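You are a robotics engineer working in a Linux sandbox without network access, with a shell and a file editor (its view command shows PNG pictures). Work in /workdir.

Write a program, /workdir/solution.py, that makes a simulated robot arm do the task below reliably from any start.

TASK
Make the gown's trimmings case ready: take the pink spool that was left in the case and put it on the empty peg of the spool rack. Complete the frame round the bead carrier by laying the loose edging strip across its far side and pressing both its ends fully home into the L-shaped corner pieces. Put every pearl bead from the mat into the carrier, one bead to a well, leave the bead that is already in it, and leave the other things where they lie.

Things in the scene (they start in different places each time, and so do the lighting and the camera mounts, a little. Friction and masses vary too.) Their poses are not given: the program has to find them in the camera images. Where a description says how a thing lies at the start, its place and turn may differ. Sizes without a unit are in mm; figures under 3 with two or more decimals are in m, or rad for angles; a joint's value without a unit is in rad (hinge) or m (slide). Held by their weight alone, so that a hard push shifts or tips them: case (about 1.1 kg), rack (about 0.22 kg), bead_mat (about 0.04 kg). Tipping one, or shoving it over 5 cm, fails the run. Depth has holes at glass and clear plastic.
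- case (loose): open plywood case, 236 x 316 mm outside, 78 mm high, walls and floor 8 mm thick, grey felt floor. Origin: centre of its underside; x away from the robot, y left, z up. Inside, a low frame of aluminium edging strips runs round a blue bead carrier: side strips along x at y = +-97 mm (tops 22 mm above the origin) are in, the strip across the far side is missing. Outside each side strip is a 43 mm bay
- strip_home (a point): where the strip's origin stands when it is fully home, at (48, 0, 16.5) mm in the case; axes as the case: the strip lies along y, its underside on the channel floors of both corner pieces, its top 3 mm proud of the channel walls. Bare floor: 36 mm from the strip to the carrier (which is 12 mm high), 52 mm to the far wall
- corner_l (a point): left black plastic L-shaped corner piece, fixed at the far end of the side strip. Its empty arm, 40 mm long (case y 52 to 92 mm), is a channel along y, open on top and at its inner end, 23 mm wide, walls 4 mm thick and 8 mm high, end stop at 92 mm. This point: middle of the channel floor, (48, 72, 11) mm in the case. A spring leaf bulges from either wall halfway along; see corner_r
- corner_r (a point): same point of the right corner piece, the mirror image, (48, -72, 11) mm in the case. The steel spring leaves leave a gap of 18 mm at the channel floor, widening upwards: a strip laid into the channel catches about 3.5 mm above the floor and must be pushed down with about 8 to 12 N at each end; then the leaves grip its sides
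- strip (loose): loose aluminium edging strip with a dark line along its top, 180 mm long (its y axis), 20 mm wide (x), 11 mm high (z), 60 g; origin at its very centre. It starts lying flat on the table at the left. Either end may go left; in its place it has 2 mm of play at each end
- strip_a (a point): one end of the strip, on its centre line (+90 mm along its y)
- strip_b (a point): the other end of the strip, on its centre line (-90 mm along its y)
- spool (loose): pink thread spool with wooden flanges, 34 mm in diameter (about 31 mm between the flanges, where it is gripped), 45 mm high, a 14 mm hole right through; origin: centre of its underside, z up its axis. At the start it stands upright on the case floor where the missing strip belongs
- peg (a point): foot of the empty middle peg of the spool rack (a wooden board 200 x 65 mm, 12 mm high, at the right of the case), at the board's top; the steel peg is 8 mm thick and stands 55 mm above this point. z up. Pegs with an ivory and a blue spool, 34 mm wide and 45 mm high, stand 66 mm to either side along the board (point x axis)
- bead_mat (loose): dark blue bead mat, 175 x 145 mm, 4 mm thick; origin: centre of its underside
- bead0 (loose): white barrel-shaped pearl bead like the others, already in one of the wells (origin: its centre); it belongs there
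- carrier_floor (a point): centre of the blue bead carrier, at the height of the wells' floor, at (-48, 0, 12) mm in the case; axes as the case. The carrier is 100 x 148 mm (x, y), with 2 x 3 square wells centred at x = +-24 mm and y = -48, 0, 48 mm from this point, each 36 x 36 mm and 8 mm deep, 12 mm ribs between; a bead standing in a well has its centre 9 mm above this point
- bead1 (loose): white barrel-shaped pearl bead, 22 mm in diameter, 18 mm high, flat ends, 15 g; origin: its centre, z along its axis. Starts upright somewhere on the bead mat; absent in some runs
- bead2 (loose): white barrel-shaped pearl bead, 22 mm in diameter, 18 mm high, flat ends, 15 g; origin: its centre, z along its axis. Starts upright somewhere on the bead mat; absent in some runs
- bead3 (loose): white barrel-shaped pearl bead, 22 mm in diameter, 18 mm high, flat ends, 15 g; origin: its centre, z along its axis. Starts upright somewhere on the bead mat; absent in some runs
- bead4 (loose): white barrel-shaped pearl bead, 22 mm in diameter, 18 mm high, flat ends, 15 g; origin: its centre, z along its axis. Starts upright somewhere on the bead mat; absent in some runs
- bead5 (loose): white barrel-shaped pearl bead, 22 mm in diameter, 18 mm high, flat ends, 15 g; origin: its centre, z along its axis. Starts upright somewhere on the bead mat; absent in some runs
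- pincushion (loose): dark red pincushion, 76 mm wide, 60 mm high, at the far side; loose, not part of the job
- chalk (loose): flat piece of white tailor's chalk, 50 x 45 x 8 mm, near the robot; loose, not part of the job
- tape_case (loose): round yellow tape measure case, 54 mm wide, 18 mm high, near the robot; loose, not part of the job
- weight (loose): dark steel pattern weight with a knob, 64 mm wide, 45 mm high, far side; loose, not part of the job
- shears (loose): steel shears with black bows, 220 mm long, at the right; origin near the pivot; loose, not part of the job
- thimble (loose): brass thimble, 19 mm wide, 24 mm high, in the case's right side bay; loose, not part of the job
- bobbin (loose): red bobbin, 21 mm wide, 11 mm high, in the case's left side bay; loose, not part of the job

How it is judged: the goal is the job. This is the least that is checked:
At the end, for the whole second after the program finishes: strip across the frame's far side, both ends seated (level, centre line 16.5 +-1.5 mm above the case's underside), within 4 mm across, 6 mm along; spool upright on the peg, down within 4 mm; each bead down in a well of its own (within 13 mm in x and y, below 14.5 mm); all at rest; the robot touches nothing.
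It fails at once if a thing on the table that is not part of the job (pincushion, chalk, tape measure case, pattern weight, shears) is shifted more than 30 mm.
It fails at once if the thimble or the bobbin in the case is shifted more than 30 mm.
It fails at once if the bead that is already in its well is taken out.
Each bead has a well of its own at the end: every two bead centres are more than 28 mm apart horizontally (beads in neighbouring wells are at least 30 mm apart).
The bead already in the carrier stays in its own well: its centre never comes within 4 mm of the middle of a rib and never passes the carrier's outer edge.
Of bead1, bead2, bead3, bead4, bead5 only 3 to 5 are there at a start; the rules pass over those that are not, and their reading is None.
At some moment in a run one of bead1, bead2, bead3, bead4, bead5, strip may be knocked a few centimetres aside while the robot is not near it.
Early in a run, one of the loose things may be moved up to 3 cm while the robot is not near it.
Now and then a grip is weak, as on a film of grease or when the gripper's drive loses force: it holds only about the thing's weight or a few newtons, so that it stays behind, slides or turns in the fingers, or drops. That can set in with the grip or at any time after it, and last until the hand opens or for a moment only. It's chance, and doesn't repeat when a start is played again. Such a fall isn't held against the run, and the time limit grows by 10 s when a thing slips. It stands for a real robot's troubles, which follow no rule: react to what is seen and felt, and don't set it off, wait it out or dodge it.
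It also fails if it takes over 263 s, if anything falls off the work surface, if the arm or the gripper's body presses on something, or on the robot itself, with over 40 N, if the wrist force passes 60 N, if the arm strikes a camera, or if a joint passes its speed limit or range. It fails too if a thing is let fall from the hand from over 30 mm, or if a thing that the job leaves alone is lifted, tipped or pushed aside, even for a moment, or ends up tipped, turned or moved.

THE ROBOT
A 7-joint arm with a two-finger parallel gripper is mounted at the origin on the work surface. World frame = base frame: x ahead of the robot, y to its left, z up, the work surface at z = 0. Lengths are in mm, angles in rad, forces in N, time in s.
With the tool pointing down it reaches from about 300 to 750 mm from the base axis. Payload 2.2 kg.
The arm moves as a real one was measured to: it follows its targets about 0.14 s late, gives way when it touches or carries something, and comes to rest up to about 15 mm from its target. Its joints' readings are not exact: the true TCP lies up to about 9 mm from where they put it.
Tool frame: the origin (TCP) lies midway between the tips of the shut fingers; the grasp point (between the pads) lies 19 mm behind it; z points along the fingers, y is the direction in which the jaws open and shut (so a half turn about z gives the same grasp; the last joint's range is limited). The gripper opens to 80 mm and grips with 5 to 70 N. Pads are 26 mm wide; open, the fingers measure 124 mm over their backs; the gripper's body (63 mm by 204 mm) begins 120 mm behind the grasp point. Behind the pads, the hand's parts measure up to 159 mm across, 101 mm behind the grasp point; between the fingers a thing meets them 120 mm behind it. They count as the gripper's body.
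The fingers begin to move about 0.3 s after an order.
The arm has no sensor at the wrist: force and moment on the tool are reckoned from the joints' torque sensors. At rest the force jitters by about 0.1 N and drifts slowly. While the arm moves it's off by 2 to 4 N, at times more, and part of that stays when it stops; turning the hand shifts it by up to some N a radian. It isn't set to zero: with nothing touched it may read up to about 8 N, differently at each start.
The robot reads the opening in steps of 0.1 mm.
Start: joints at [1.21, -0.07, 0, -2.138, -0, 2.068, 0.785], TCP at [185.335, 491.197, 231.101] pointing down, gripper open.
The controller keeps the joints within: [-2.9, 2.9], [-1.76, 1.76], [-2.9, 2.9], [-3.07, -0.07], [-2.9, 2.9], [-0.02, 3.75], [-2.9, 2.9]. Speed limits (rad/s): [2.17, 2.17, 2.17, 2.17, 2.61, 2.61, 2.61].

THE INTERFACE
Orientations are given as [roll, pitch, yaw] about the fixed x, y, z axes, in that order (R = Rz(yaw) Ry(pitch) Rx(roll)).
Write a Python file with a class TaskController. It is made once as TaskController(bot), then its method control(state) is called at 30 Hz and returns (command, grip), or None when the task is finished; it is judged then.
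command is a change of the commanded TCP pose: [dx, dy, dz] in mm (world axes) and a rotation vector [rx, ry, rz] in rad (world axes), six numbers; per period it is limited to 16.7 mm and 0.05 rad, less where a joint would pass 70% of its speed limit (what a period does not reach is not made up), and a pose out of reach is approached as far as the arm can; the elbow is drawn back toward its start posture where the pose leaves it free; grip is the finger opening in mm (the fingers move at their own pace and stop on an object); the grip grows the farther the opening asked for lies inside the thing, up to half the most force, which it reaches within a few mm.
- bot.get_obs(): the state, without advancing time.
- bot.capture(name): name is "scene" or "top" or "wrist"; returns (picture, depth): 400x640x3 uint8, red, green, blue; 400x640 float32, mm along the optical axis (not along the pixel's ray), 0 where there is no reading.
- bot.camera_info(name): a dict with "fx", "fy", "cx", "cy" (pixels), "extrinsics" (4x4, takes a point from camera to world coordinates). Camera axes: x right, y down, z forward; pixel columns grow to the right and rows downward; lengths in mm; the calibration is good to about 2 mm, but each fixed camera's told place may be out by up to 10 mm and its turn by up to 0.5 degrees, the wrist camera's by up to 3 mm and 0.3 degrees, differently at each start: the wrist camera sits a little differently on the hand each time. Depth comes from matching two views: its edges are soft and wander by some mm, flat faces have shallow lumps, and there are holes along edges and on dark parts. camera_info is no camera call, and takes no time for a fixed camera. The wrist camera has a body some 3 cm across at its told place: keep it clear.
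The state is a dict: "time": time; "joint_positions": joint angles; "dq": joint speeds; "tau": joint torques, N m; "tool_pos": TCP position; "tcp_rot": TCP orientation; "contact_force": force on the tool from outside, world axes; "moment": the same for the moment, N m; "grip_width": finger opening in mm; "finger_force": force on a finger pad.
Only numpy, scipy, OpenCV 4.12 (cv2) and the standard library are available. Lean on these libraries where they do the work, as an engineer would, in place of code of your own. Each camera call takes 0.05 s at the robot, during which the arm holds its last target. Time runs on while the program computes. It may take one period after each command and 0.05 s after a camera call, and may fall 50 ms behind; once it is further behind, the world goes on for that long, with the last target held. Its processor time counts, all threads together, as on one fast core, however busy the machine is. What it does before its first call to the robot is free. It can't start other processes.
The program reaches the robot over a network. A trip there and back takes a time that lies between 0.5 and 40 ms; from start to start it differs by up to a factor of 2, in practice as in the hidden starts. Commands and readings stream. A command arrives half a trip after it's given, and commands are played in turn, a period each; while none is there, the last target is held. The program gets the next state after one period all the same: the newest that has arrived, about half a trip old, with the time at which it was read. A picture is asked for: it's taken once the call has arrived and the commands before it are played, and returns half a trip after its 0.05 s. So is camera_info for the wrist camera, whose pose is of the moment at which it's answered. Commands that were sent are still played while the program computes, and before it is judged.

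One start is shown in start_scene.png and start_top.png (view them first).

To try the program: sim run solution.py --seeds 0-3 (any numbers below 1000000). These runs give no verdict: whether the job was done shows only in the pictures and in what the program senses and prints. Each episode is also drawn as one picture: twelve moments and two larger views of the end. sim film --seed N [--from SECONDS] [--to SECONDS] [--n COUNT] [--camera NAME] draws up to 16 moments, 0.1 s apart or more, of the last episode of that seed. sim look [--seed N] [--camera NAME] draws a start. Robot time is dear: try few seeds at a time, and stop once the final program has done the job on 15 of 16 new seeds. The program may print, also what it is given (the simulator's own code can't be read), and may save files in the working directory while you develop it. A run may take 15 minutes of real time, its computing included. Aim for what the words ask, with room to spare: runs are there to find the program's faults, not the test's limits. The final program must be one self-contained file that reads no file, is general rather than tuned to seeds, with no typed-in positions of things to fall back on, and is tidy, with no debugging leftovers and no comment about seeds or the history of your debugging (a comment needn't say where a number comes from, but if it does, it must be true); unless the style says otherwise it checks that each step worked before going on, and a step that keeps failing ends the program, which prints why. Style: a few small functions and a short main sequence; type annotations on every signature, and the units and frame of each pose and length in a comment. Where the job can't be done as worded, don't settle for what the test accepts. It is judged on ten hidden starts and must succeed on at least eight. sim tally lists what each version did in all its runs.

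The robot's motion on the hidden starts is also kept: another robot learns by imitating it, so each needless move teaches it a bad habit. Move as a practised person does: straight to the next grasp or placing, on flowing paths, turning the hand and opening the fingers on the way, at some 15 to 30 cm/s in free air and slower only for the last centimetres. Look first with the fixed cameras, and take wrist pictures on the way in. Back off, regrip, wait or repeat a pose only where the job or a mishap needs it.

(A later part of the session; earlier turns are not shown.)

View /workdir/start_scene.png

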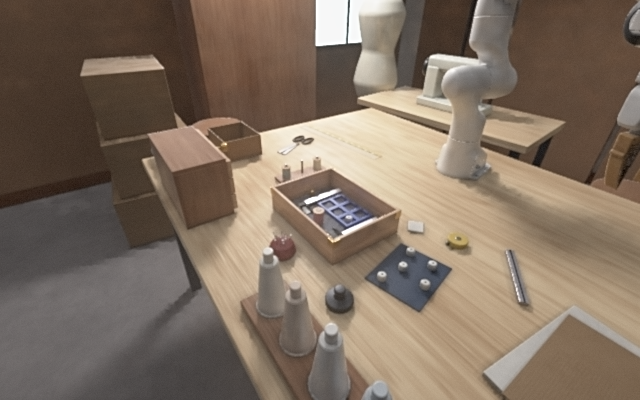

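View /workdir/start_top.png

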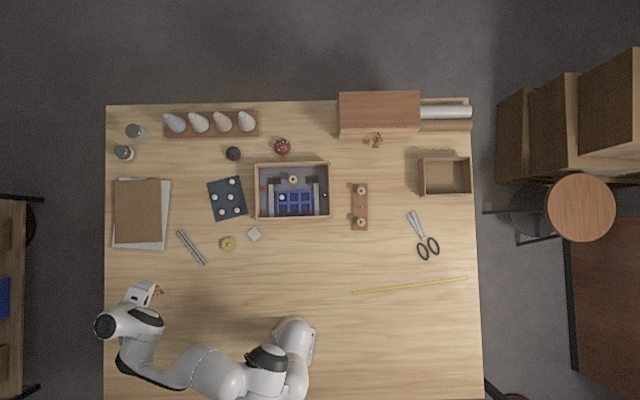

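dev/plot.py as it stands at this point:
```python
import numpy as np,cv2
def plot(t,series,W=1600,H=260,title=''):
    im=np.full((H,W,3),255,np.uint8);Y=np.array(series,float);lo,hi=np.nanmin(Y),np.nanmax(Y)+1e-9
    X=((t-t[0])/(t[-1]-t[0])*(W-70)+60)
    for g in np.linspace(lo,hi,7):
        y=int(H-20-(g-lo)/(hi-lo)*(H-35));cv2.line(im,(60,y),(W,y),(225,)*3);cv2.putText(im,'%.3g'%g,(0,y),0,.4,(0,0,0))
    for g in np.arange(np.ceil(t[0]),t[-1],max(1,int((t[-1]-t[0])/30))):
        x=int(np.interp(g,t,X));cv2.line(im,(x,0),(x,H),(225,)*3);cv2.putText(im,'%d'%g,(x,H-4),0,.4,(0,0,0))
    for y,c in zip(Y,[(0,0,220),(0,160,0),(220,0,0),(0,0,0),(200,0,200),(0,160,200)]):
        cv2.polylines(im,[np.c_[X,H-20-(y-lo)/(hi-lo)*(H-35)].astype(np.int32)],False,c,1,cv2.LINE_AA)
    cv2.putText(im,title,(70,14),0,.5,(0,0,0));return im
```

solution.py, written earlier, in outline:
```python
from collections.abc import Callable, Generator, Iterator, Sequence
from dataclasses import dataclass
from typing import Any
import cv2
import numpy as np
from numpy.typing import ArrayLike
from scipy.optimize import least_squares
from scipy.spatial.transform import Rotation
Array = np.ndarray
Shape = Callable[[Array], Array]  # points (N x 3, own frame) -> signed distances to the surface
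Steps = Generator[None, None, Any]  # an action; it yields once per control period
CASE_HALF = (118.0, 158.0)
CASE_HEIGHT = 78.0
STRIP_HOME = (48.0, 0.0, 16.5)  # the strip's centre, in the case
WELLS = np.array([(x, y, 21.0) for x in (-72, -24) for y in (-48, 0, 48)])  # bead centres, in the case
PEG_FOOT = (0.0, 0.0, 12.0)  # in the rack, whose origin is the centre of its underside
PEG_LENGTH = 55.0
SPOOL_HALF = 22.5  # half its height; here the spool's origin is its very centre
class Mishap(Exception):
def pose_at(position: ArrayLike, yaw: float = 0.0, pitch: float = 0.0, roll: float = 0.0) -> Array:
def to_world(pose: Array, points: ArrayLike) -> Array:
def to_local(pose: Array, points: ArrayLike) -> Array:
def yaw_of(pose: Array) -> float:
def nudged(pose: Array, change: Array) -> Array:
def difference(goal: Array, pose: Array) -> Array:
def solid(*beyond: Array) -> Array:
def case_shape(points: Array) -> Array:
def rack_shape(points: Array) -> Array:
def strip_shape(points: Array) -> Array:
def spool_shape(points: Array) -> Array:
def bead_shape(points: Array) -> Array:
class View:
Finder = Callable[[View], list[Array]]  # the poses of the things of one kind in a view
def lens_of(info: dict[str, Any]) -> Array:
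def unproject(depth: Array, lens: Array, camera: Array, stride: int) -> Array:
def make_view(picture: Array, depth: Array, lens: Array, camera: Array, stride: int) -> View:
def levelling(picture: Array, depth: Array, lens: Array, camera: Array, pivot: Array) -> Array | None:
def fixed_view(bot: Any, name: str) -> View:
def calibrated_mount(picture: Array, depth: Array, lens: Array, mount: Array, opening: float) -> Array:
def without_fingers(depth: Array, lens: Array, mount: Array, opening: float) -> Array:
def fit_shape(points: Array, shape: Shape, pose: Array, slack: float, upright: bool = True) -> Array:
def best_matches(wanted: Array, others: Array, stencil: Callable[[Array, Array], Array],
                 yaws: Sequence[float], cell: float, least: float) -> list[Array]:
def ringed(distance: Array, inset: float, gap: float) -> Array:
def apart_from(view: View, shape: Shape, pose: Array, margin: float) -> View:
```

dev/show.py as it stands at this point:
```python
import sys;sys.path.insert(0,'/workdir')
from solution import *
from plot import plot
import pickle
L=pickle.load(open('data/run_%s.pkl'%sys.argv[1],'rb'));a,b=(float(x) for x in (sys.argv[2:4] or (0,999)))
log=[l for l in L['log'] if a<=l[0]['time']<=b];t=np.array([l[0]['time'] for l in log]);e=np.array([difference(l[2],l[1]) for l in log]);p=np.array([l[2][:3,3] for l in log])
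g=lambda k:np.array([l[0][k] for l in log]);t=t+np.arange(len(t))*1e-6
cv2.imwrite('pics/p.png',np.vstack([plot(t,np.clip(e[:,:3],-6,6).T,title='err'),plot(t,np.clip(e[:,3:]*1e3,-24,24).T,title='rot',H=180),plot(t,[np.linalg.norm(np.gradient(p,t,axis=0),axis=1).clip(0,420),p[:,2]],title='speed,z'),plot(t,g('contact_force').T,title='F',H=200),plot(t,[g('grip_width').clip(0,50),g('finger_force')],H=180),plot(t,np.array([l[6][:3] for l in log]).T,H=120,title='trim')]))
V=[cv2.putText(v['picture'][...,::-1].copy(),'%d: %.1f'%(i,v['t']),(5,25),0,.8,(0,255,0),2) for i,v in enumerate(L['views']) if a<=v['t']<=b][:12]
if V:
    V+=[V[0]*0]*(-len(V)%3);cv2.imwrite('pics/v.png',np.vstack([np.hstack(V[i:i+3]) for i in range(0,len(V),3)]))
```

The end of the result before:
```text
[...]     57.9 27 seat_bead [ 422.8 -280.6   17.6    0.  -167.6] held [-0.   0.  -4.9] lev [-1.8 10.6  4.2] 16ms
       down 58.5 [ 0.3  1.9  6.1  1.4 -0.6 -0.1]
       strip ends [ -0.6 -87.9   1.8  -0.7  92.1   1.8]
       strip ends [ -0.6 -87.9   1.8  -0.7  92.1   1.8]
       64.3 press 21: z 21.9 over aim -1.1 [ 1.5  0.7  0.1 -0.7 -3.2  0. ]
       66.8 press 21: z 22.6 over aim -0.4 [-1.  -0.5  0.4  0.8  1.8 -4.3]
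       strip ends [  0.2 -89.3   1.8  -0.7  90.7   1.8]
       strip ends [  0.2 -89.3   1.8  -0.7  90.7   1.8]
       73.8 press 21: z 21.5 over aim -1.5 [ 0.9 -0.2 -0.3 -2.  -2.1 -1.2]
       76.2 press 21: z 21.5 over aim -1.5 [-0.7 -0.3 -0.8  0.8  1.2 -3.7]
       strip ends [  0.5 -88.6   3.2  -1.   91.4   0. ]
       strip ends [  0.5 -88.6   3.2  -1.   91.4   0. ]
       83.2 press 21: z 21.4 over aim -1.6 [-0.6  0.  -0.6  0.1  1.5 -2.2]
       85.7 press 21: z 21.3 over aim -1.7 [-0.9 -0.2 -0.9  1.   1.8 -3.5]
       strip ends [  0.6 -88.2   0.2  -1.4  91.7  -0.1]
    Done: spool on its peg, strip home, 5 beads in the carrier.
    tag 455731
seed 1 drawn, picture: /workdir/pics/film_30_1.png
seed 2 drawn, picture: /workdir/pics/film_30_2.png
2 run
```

```bash
cd /workdir; python3 dev/show.py 455731 0 42; cat > dev/t3.py <<'E'
import sys;sys.path.insert(0,'/workdir')
from solution import *
import pickle
L=pickle.load(open('data/run_455731.pkl','rb'));out=[]
for i in (8,11,12,31,33,34):
    w=L['views'][i];v=make_view(w['picture'],w['depth'],w['lens'],w['camera'],1);c=refit_case(v,w['case'],10);Q=to_local(c,v.points)
    print(i,[np.median(Q[(abs(Q[:,0]-x)<r)&(abs(Q[:,1]-y)<r),2]).round(1) for x,y,r in((48,70,6),(48,0,6),(48,-70,6),(10,97,6),(10,-97,6),(20,0,6))])
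    x,y=np.mgrid[90:0:-.25,130:-130:-.25];Q=to_local(v.camera,to_world(c,np.dstack([x,y,x*0+22])))@v.lens.T;uv=(Q[...,:2]/Q[...,2:]).astype(np.float32)
    im=v.picture.copy();im[v.depth==0]=(255,0,255)
    o=cv2.remap(im,uv,None,cv2.INTER_CUBIC)[...,::-1].copy();out.append(o if i!=8 else cv2.resize(im[40:,:,::-1],(1040,360)))
cv2.imwrite('pics/a.png',np.hstack([np.vstack(out[:3]),np.vstack(out[3:])]))
E
python3 dev/t3.py 2>/dev/null
```

View /workdir/pics/a.png

View /workdir/pics/p.png

```text
8 [np.float64(99.0), np.float64(98.6), np.float64(98.2), np.float64(22.3), np.float64(nan), np.float64(8.5)]
11 [np.float64(24.2), np.float64(24.2), np.float64(24.1), np.float64(21.9), np.float64(21.8), np.float64(8.5)]
12 [np.float64(24.4), np.float64(24.2), np.float64(24.3), np.float64(22.2), np.float64(21.8), np.float64(8.5)]
31 [np.float64(22.5), np.float64(23.7), np.float64(24.8), np.float64(21.9), np.float64(21.9), np.float64(8.3)]
```

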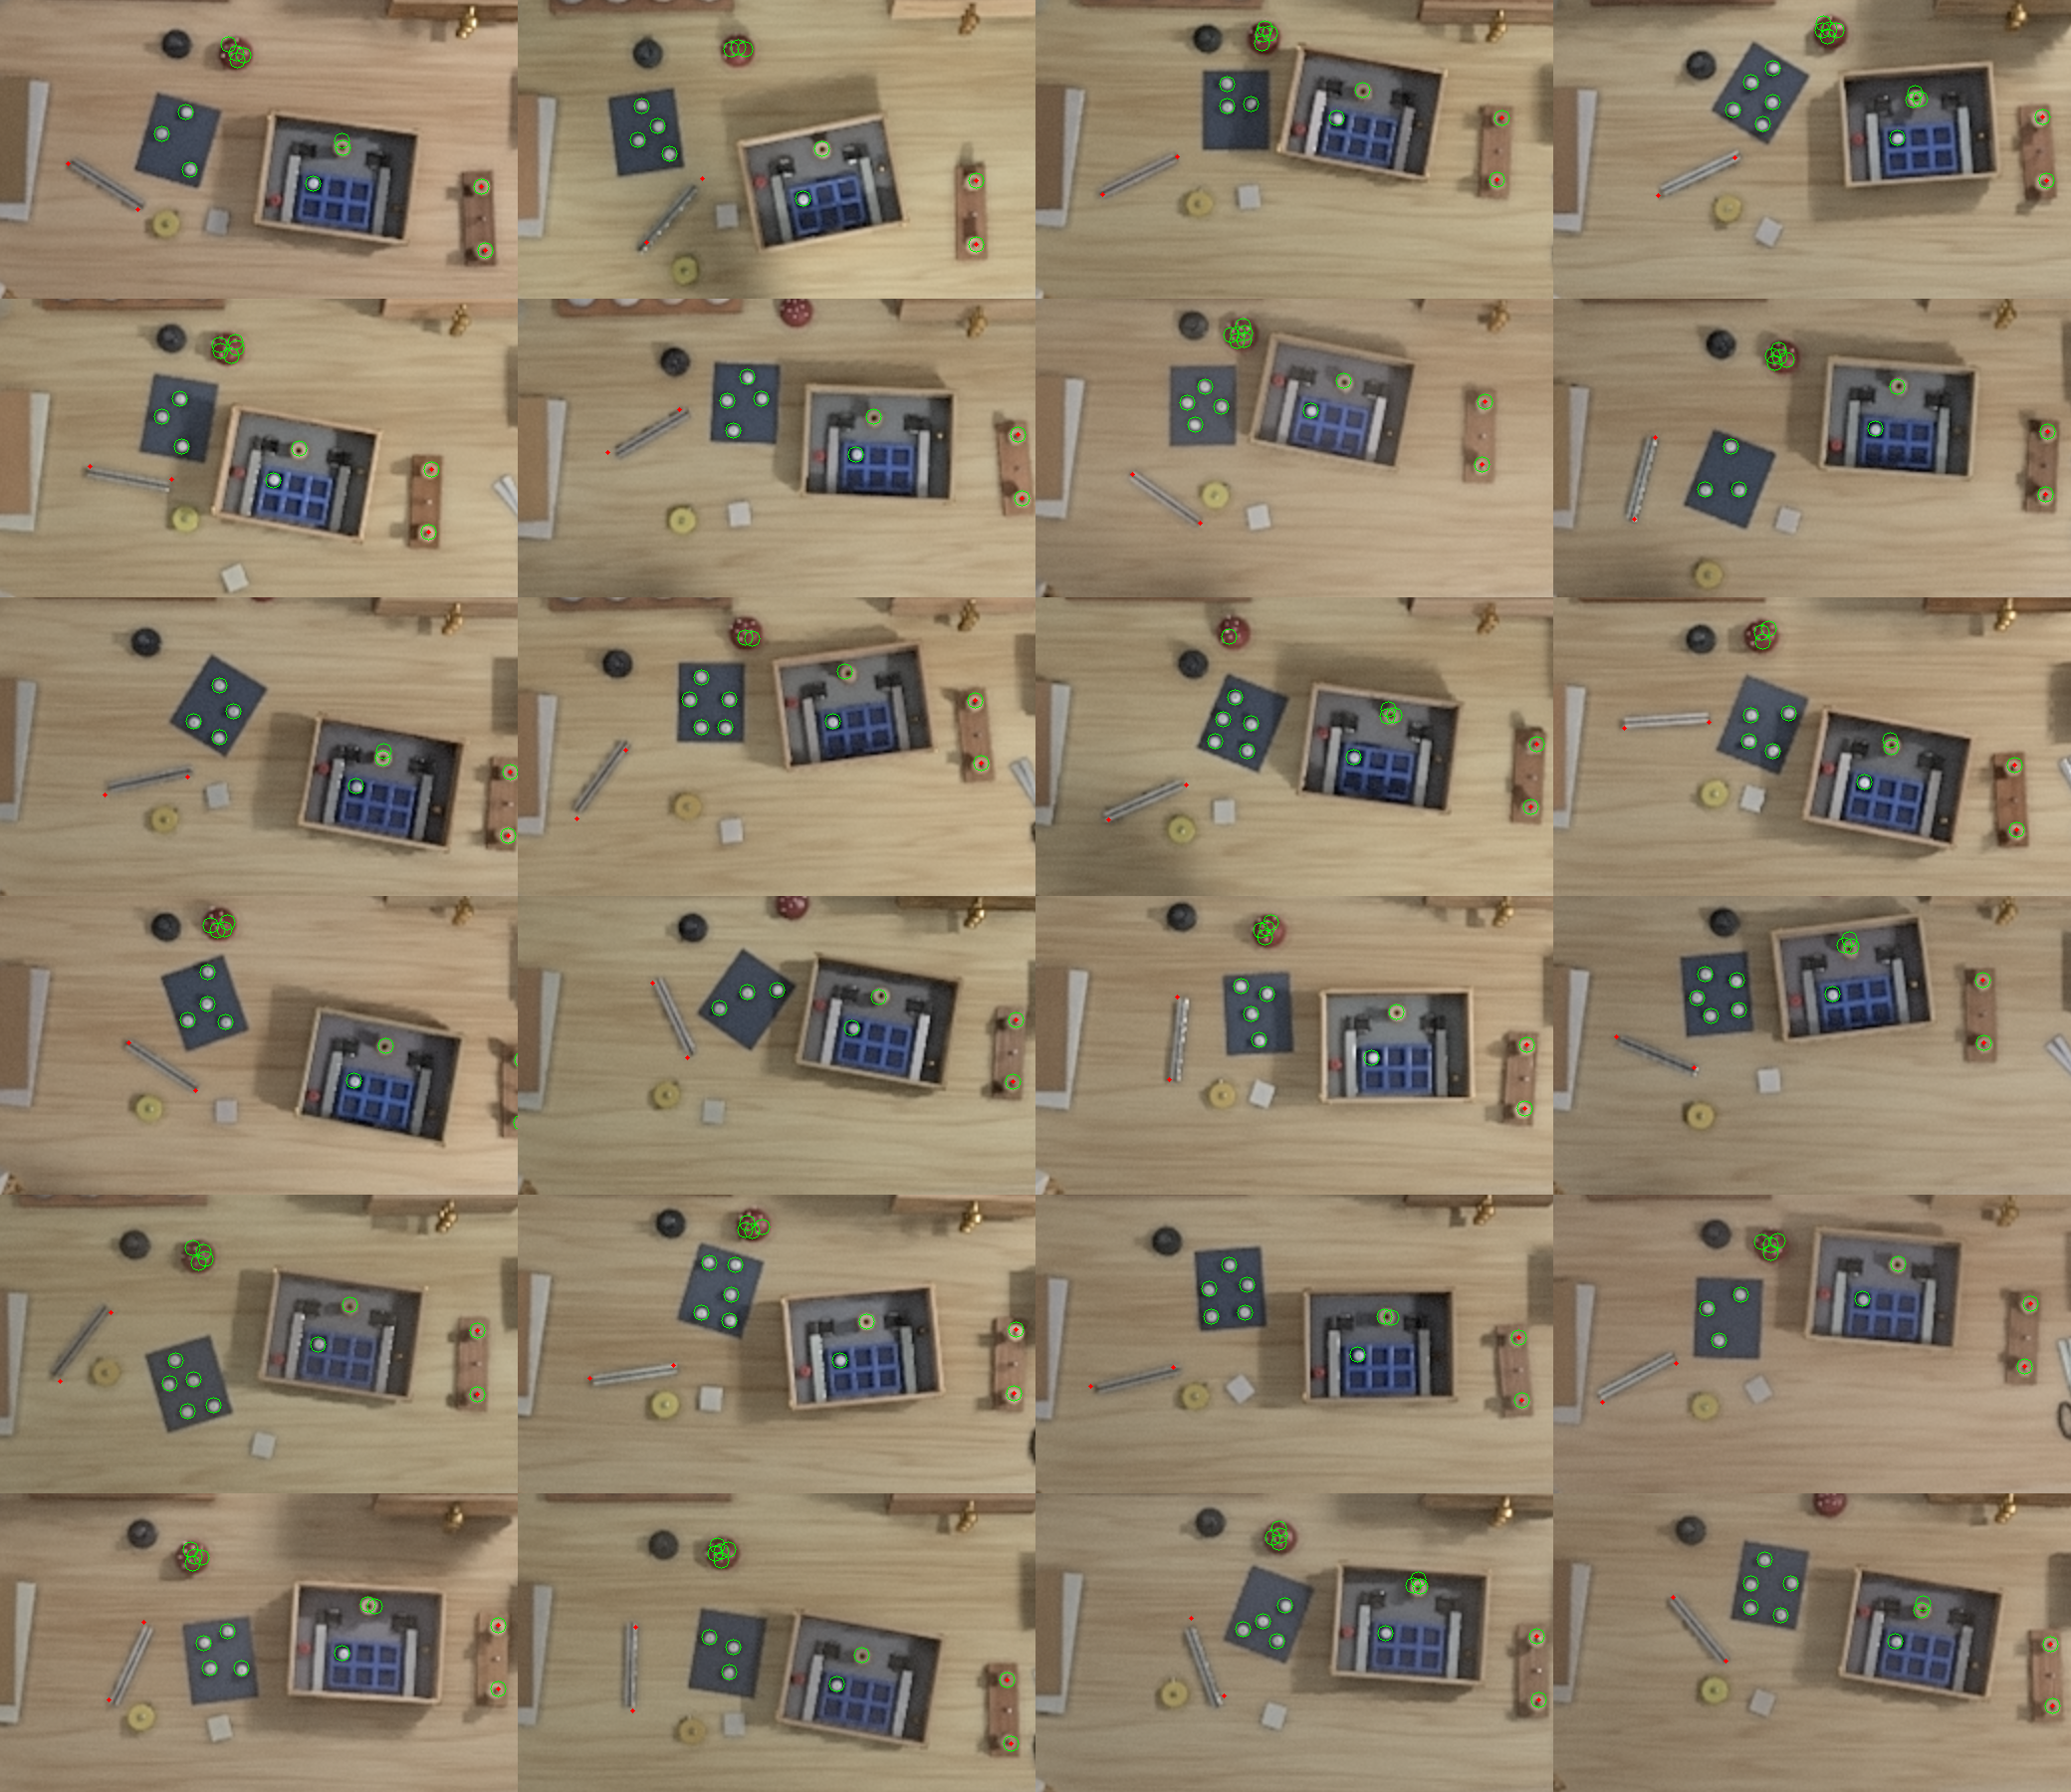

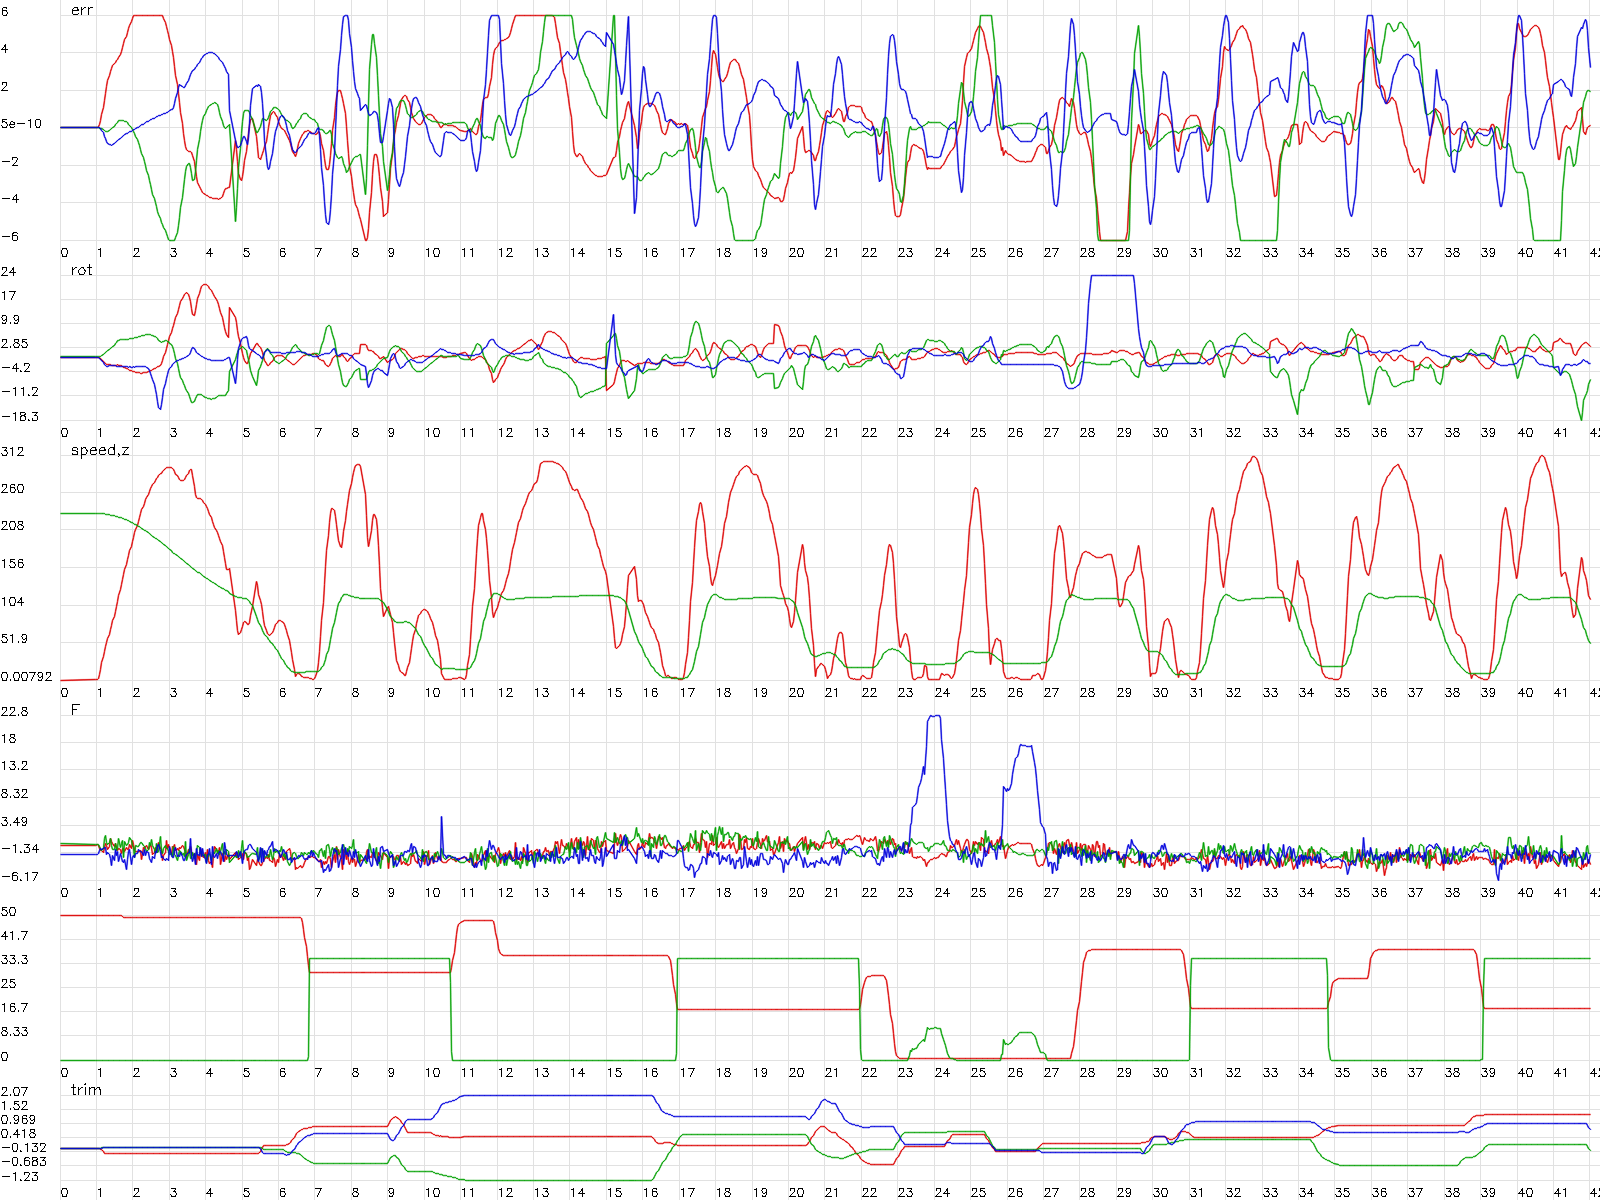

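```bash
cd /workdir; sed -i 's/(8,11,12,31,33,34)/(8,11,12,30,31,32)/' dev/t3.py; python3 dev/t3.py 2>/dev/null; sed 's/455731/463249/; s/(8,11,12,30,31,32)/(10,11,14,15,15,15)/; s/pics\/a.png/pics\/b.png/' dev/t3.py > dev/t3b.py; python3 dev/t3b.py | head -2
cat > dev/t4.py <<'E'
import sys;sys.path.insert(0,'/workdir')
from solution import *
import pickle
from plot import plot
rows=[]
for tag,spans in (('463249',[(24,30.3)]),('455731',[(21,27.2),(71.5,77),(81,86.3)])):
  L=pickle.load(open('data/run_%s.pkl'%tag,'rb'))['log']
  for a,b in spans:
    log=[l for l in L if a<l[0]['time']<b];t=np.array([l[0]['time'] for l in log])
    rows.append(plot(t,[[min(l[2][2,3],27) for l in log],[15+l[0]['contact_force'][2]/4 for l in log],[15+l[4]/4 for l in log]],H=380))
cv2.imwrite('pics/p.png',np.vstack(rows))
E
python3 dev/t4.py
```

View /workdir/pics/a.png

View /workdir/pics/p.png

```text
8 [np.float64(99.0), np.float64(98.6), np.float64(98.2), np.float64(22.3), np.float64(nan), np.float64(8.5)]
11 [np.float64(24.2), np.float64(24.2), np.float64(24.1), np.float64(21.9), np.float64(21.8), np.float64(8.5)]
12 [np.float64(24.4), np.float64(24.2), np.float64(24.3), np.float64(22.2), np.float64(21.8), np.float64(8.5)]
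30 [np.float64(24.0), np.float64(24.6), np.float64(24.0), np.float64(22.0), np.float64(21.9), np.float64(8.5)]
31 [np.float64(22.5), np.float64(23.7), np.float64(24.8), np.float64(21.9), np.float64(21.9), np.float64(8.3)]
32 [np.float64(22.0), np.float64(22.2), np.float64(22.2), np.float64(22.1), np.float64(21.8), np.float64(8.6)]
10 [np.float64(24.3), np.float64(24.2), np.float64(24.3), np.float64(22.0), np.float64(21.7), np.float64(8.5)]
11 [np.float64(24.1), np.float64(24.1), np.float64(24.1), np.float64(22.0), np.float64(21.7), np.float64(8.4)]
```

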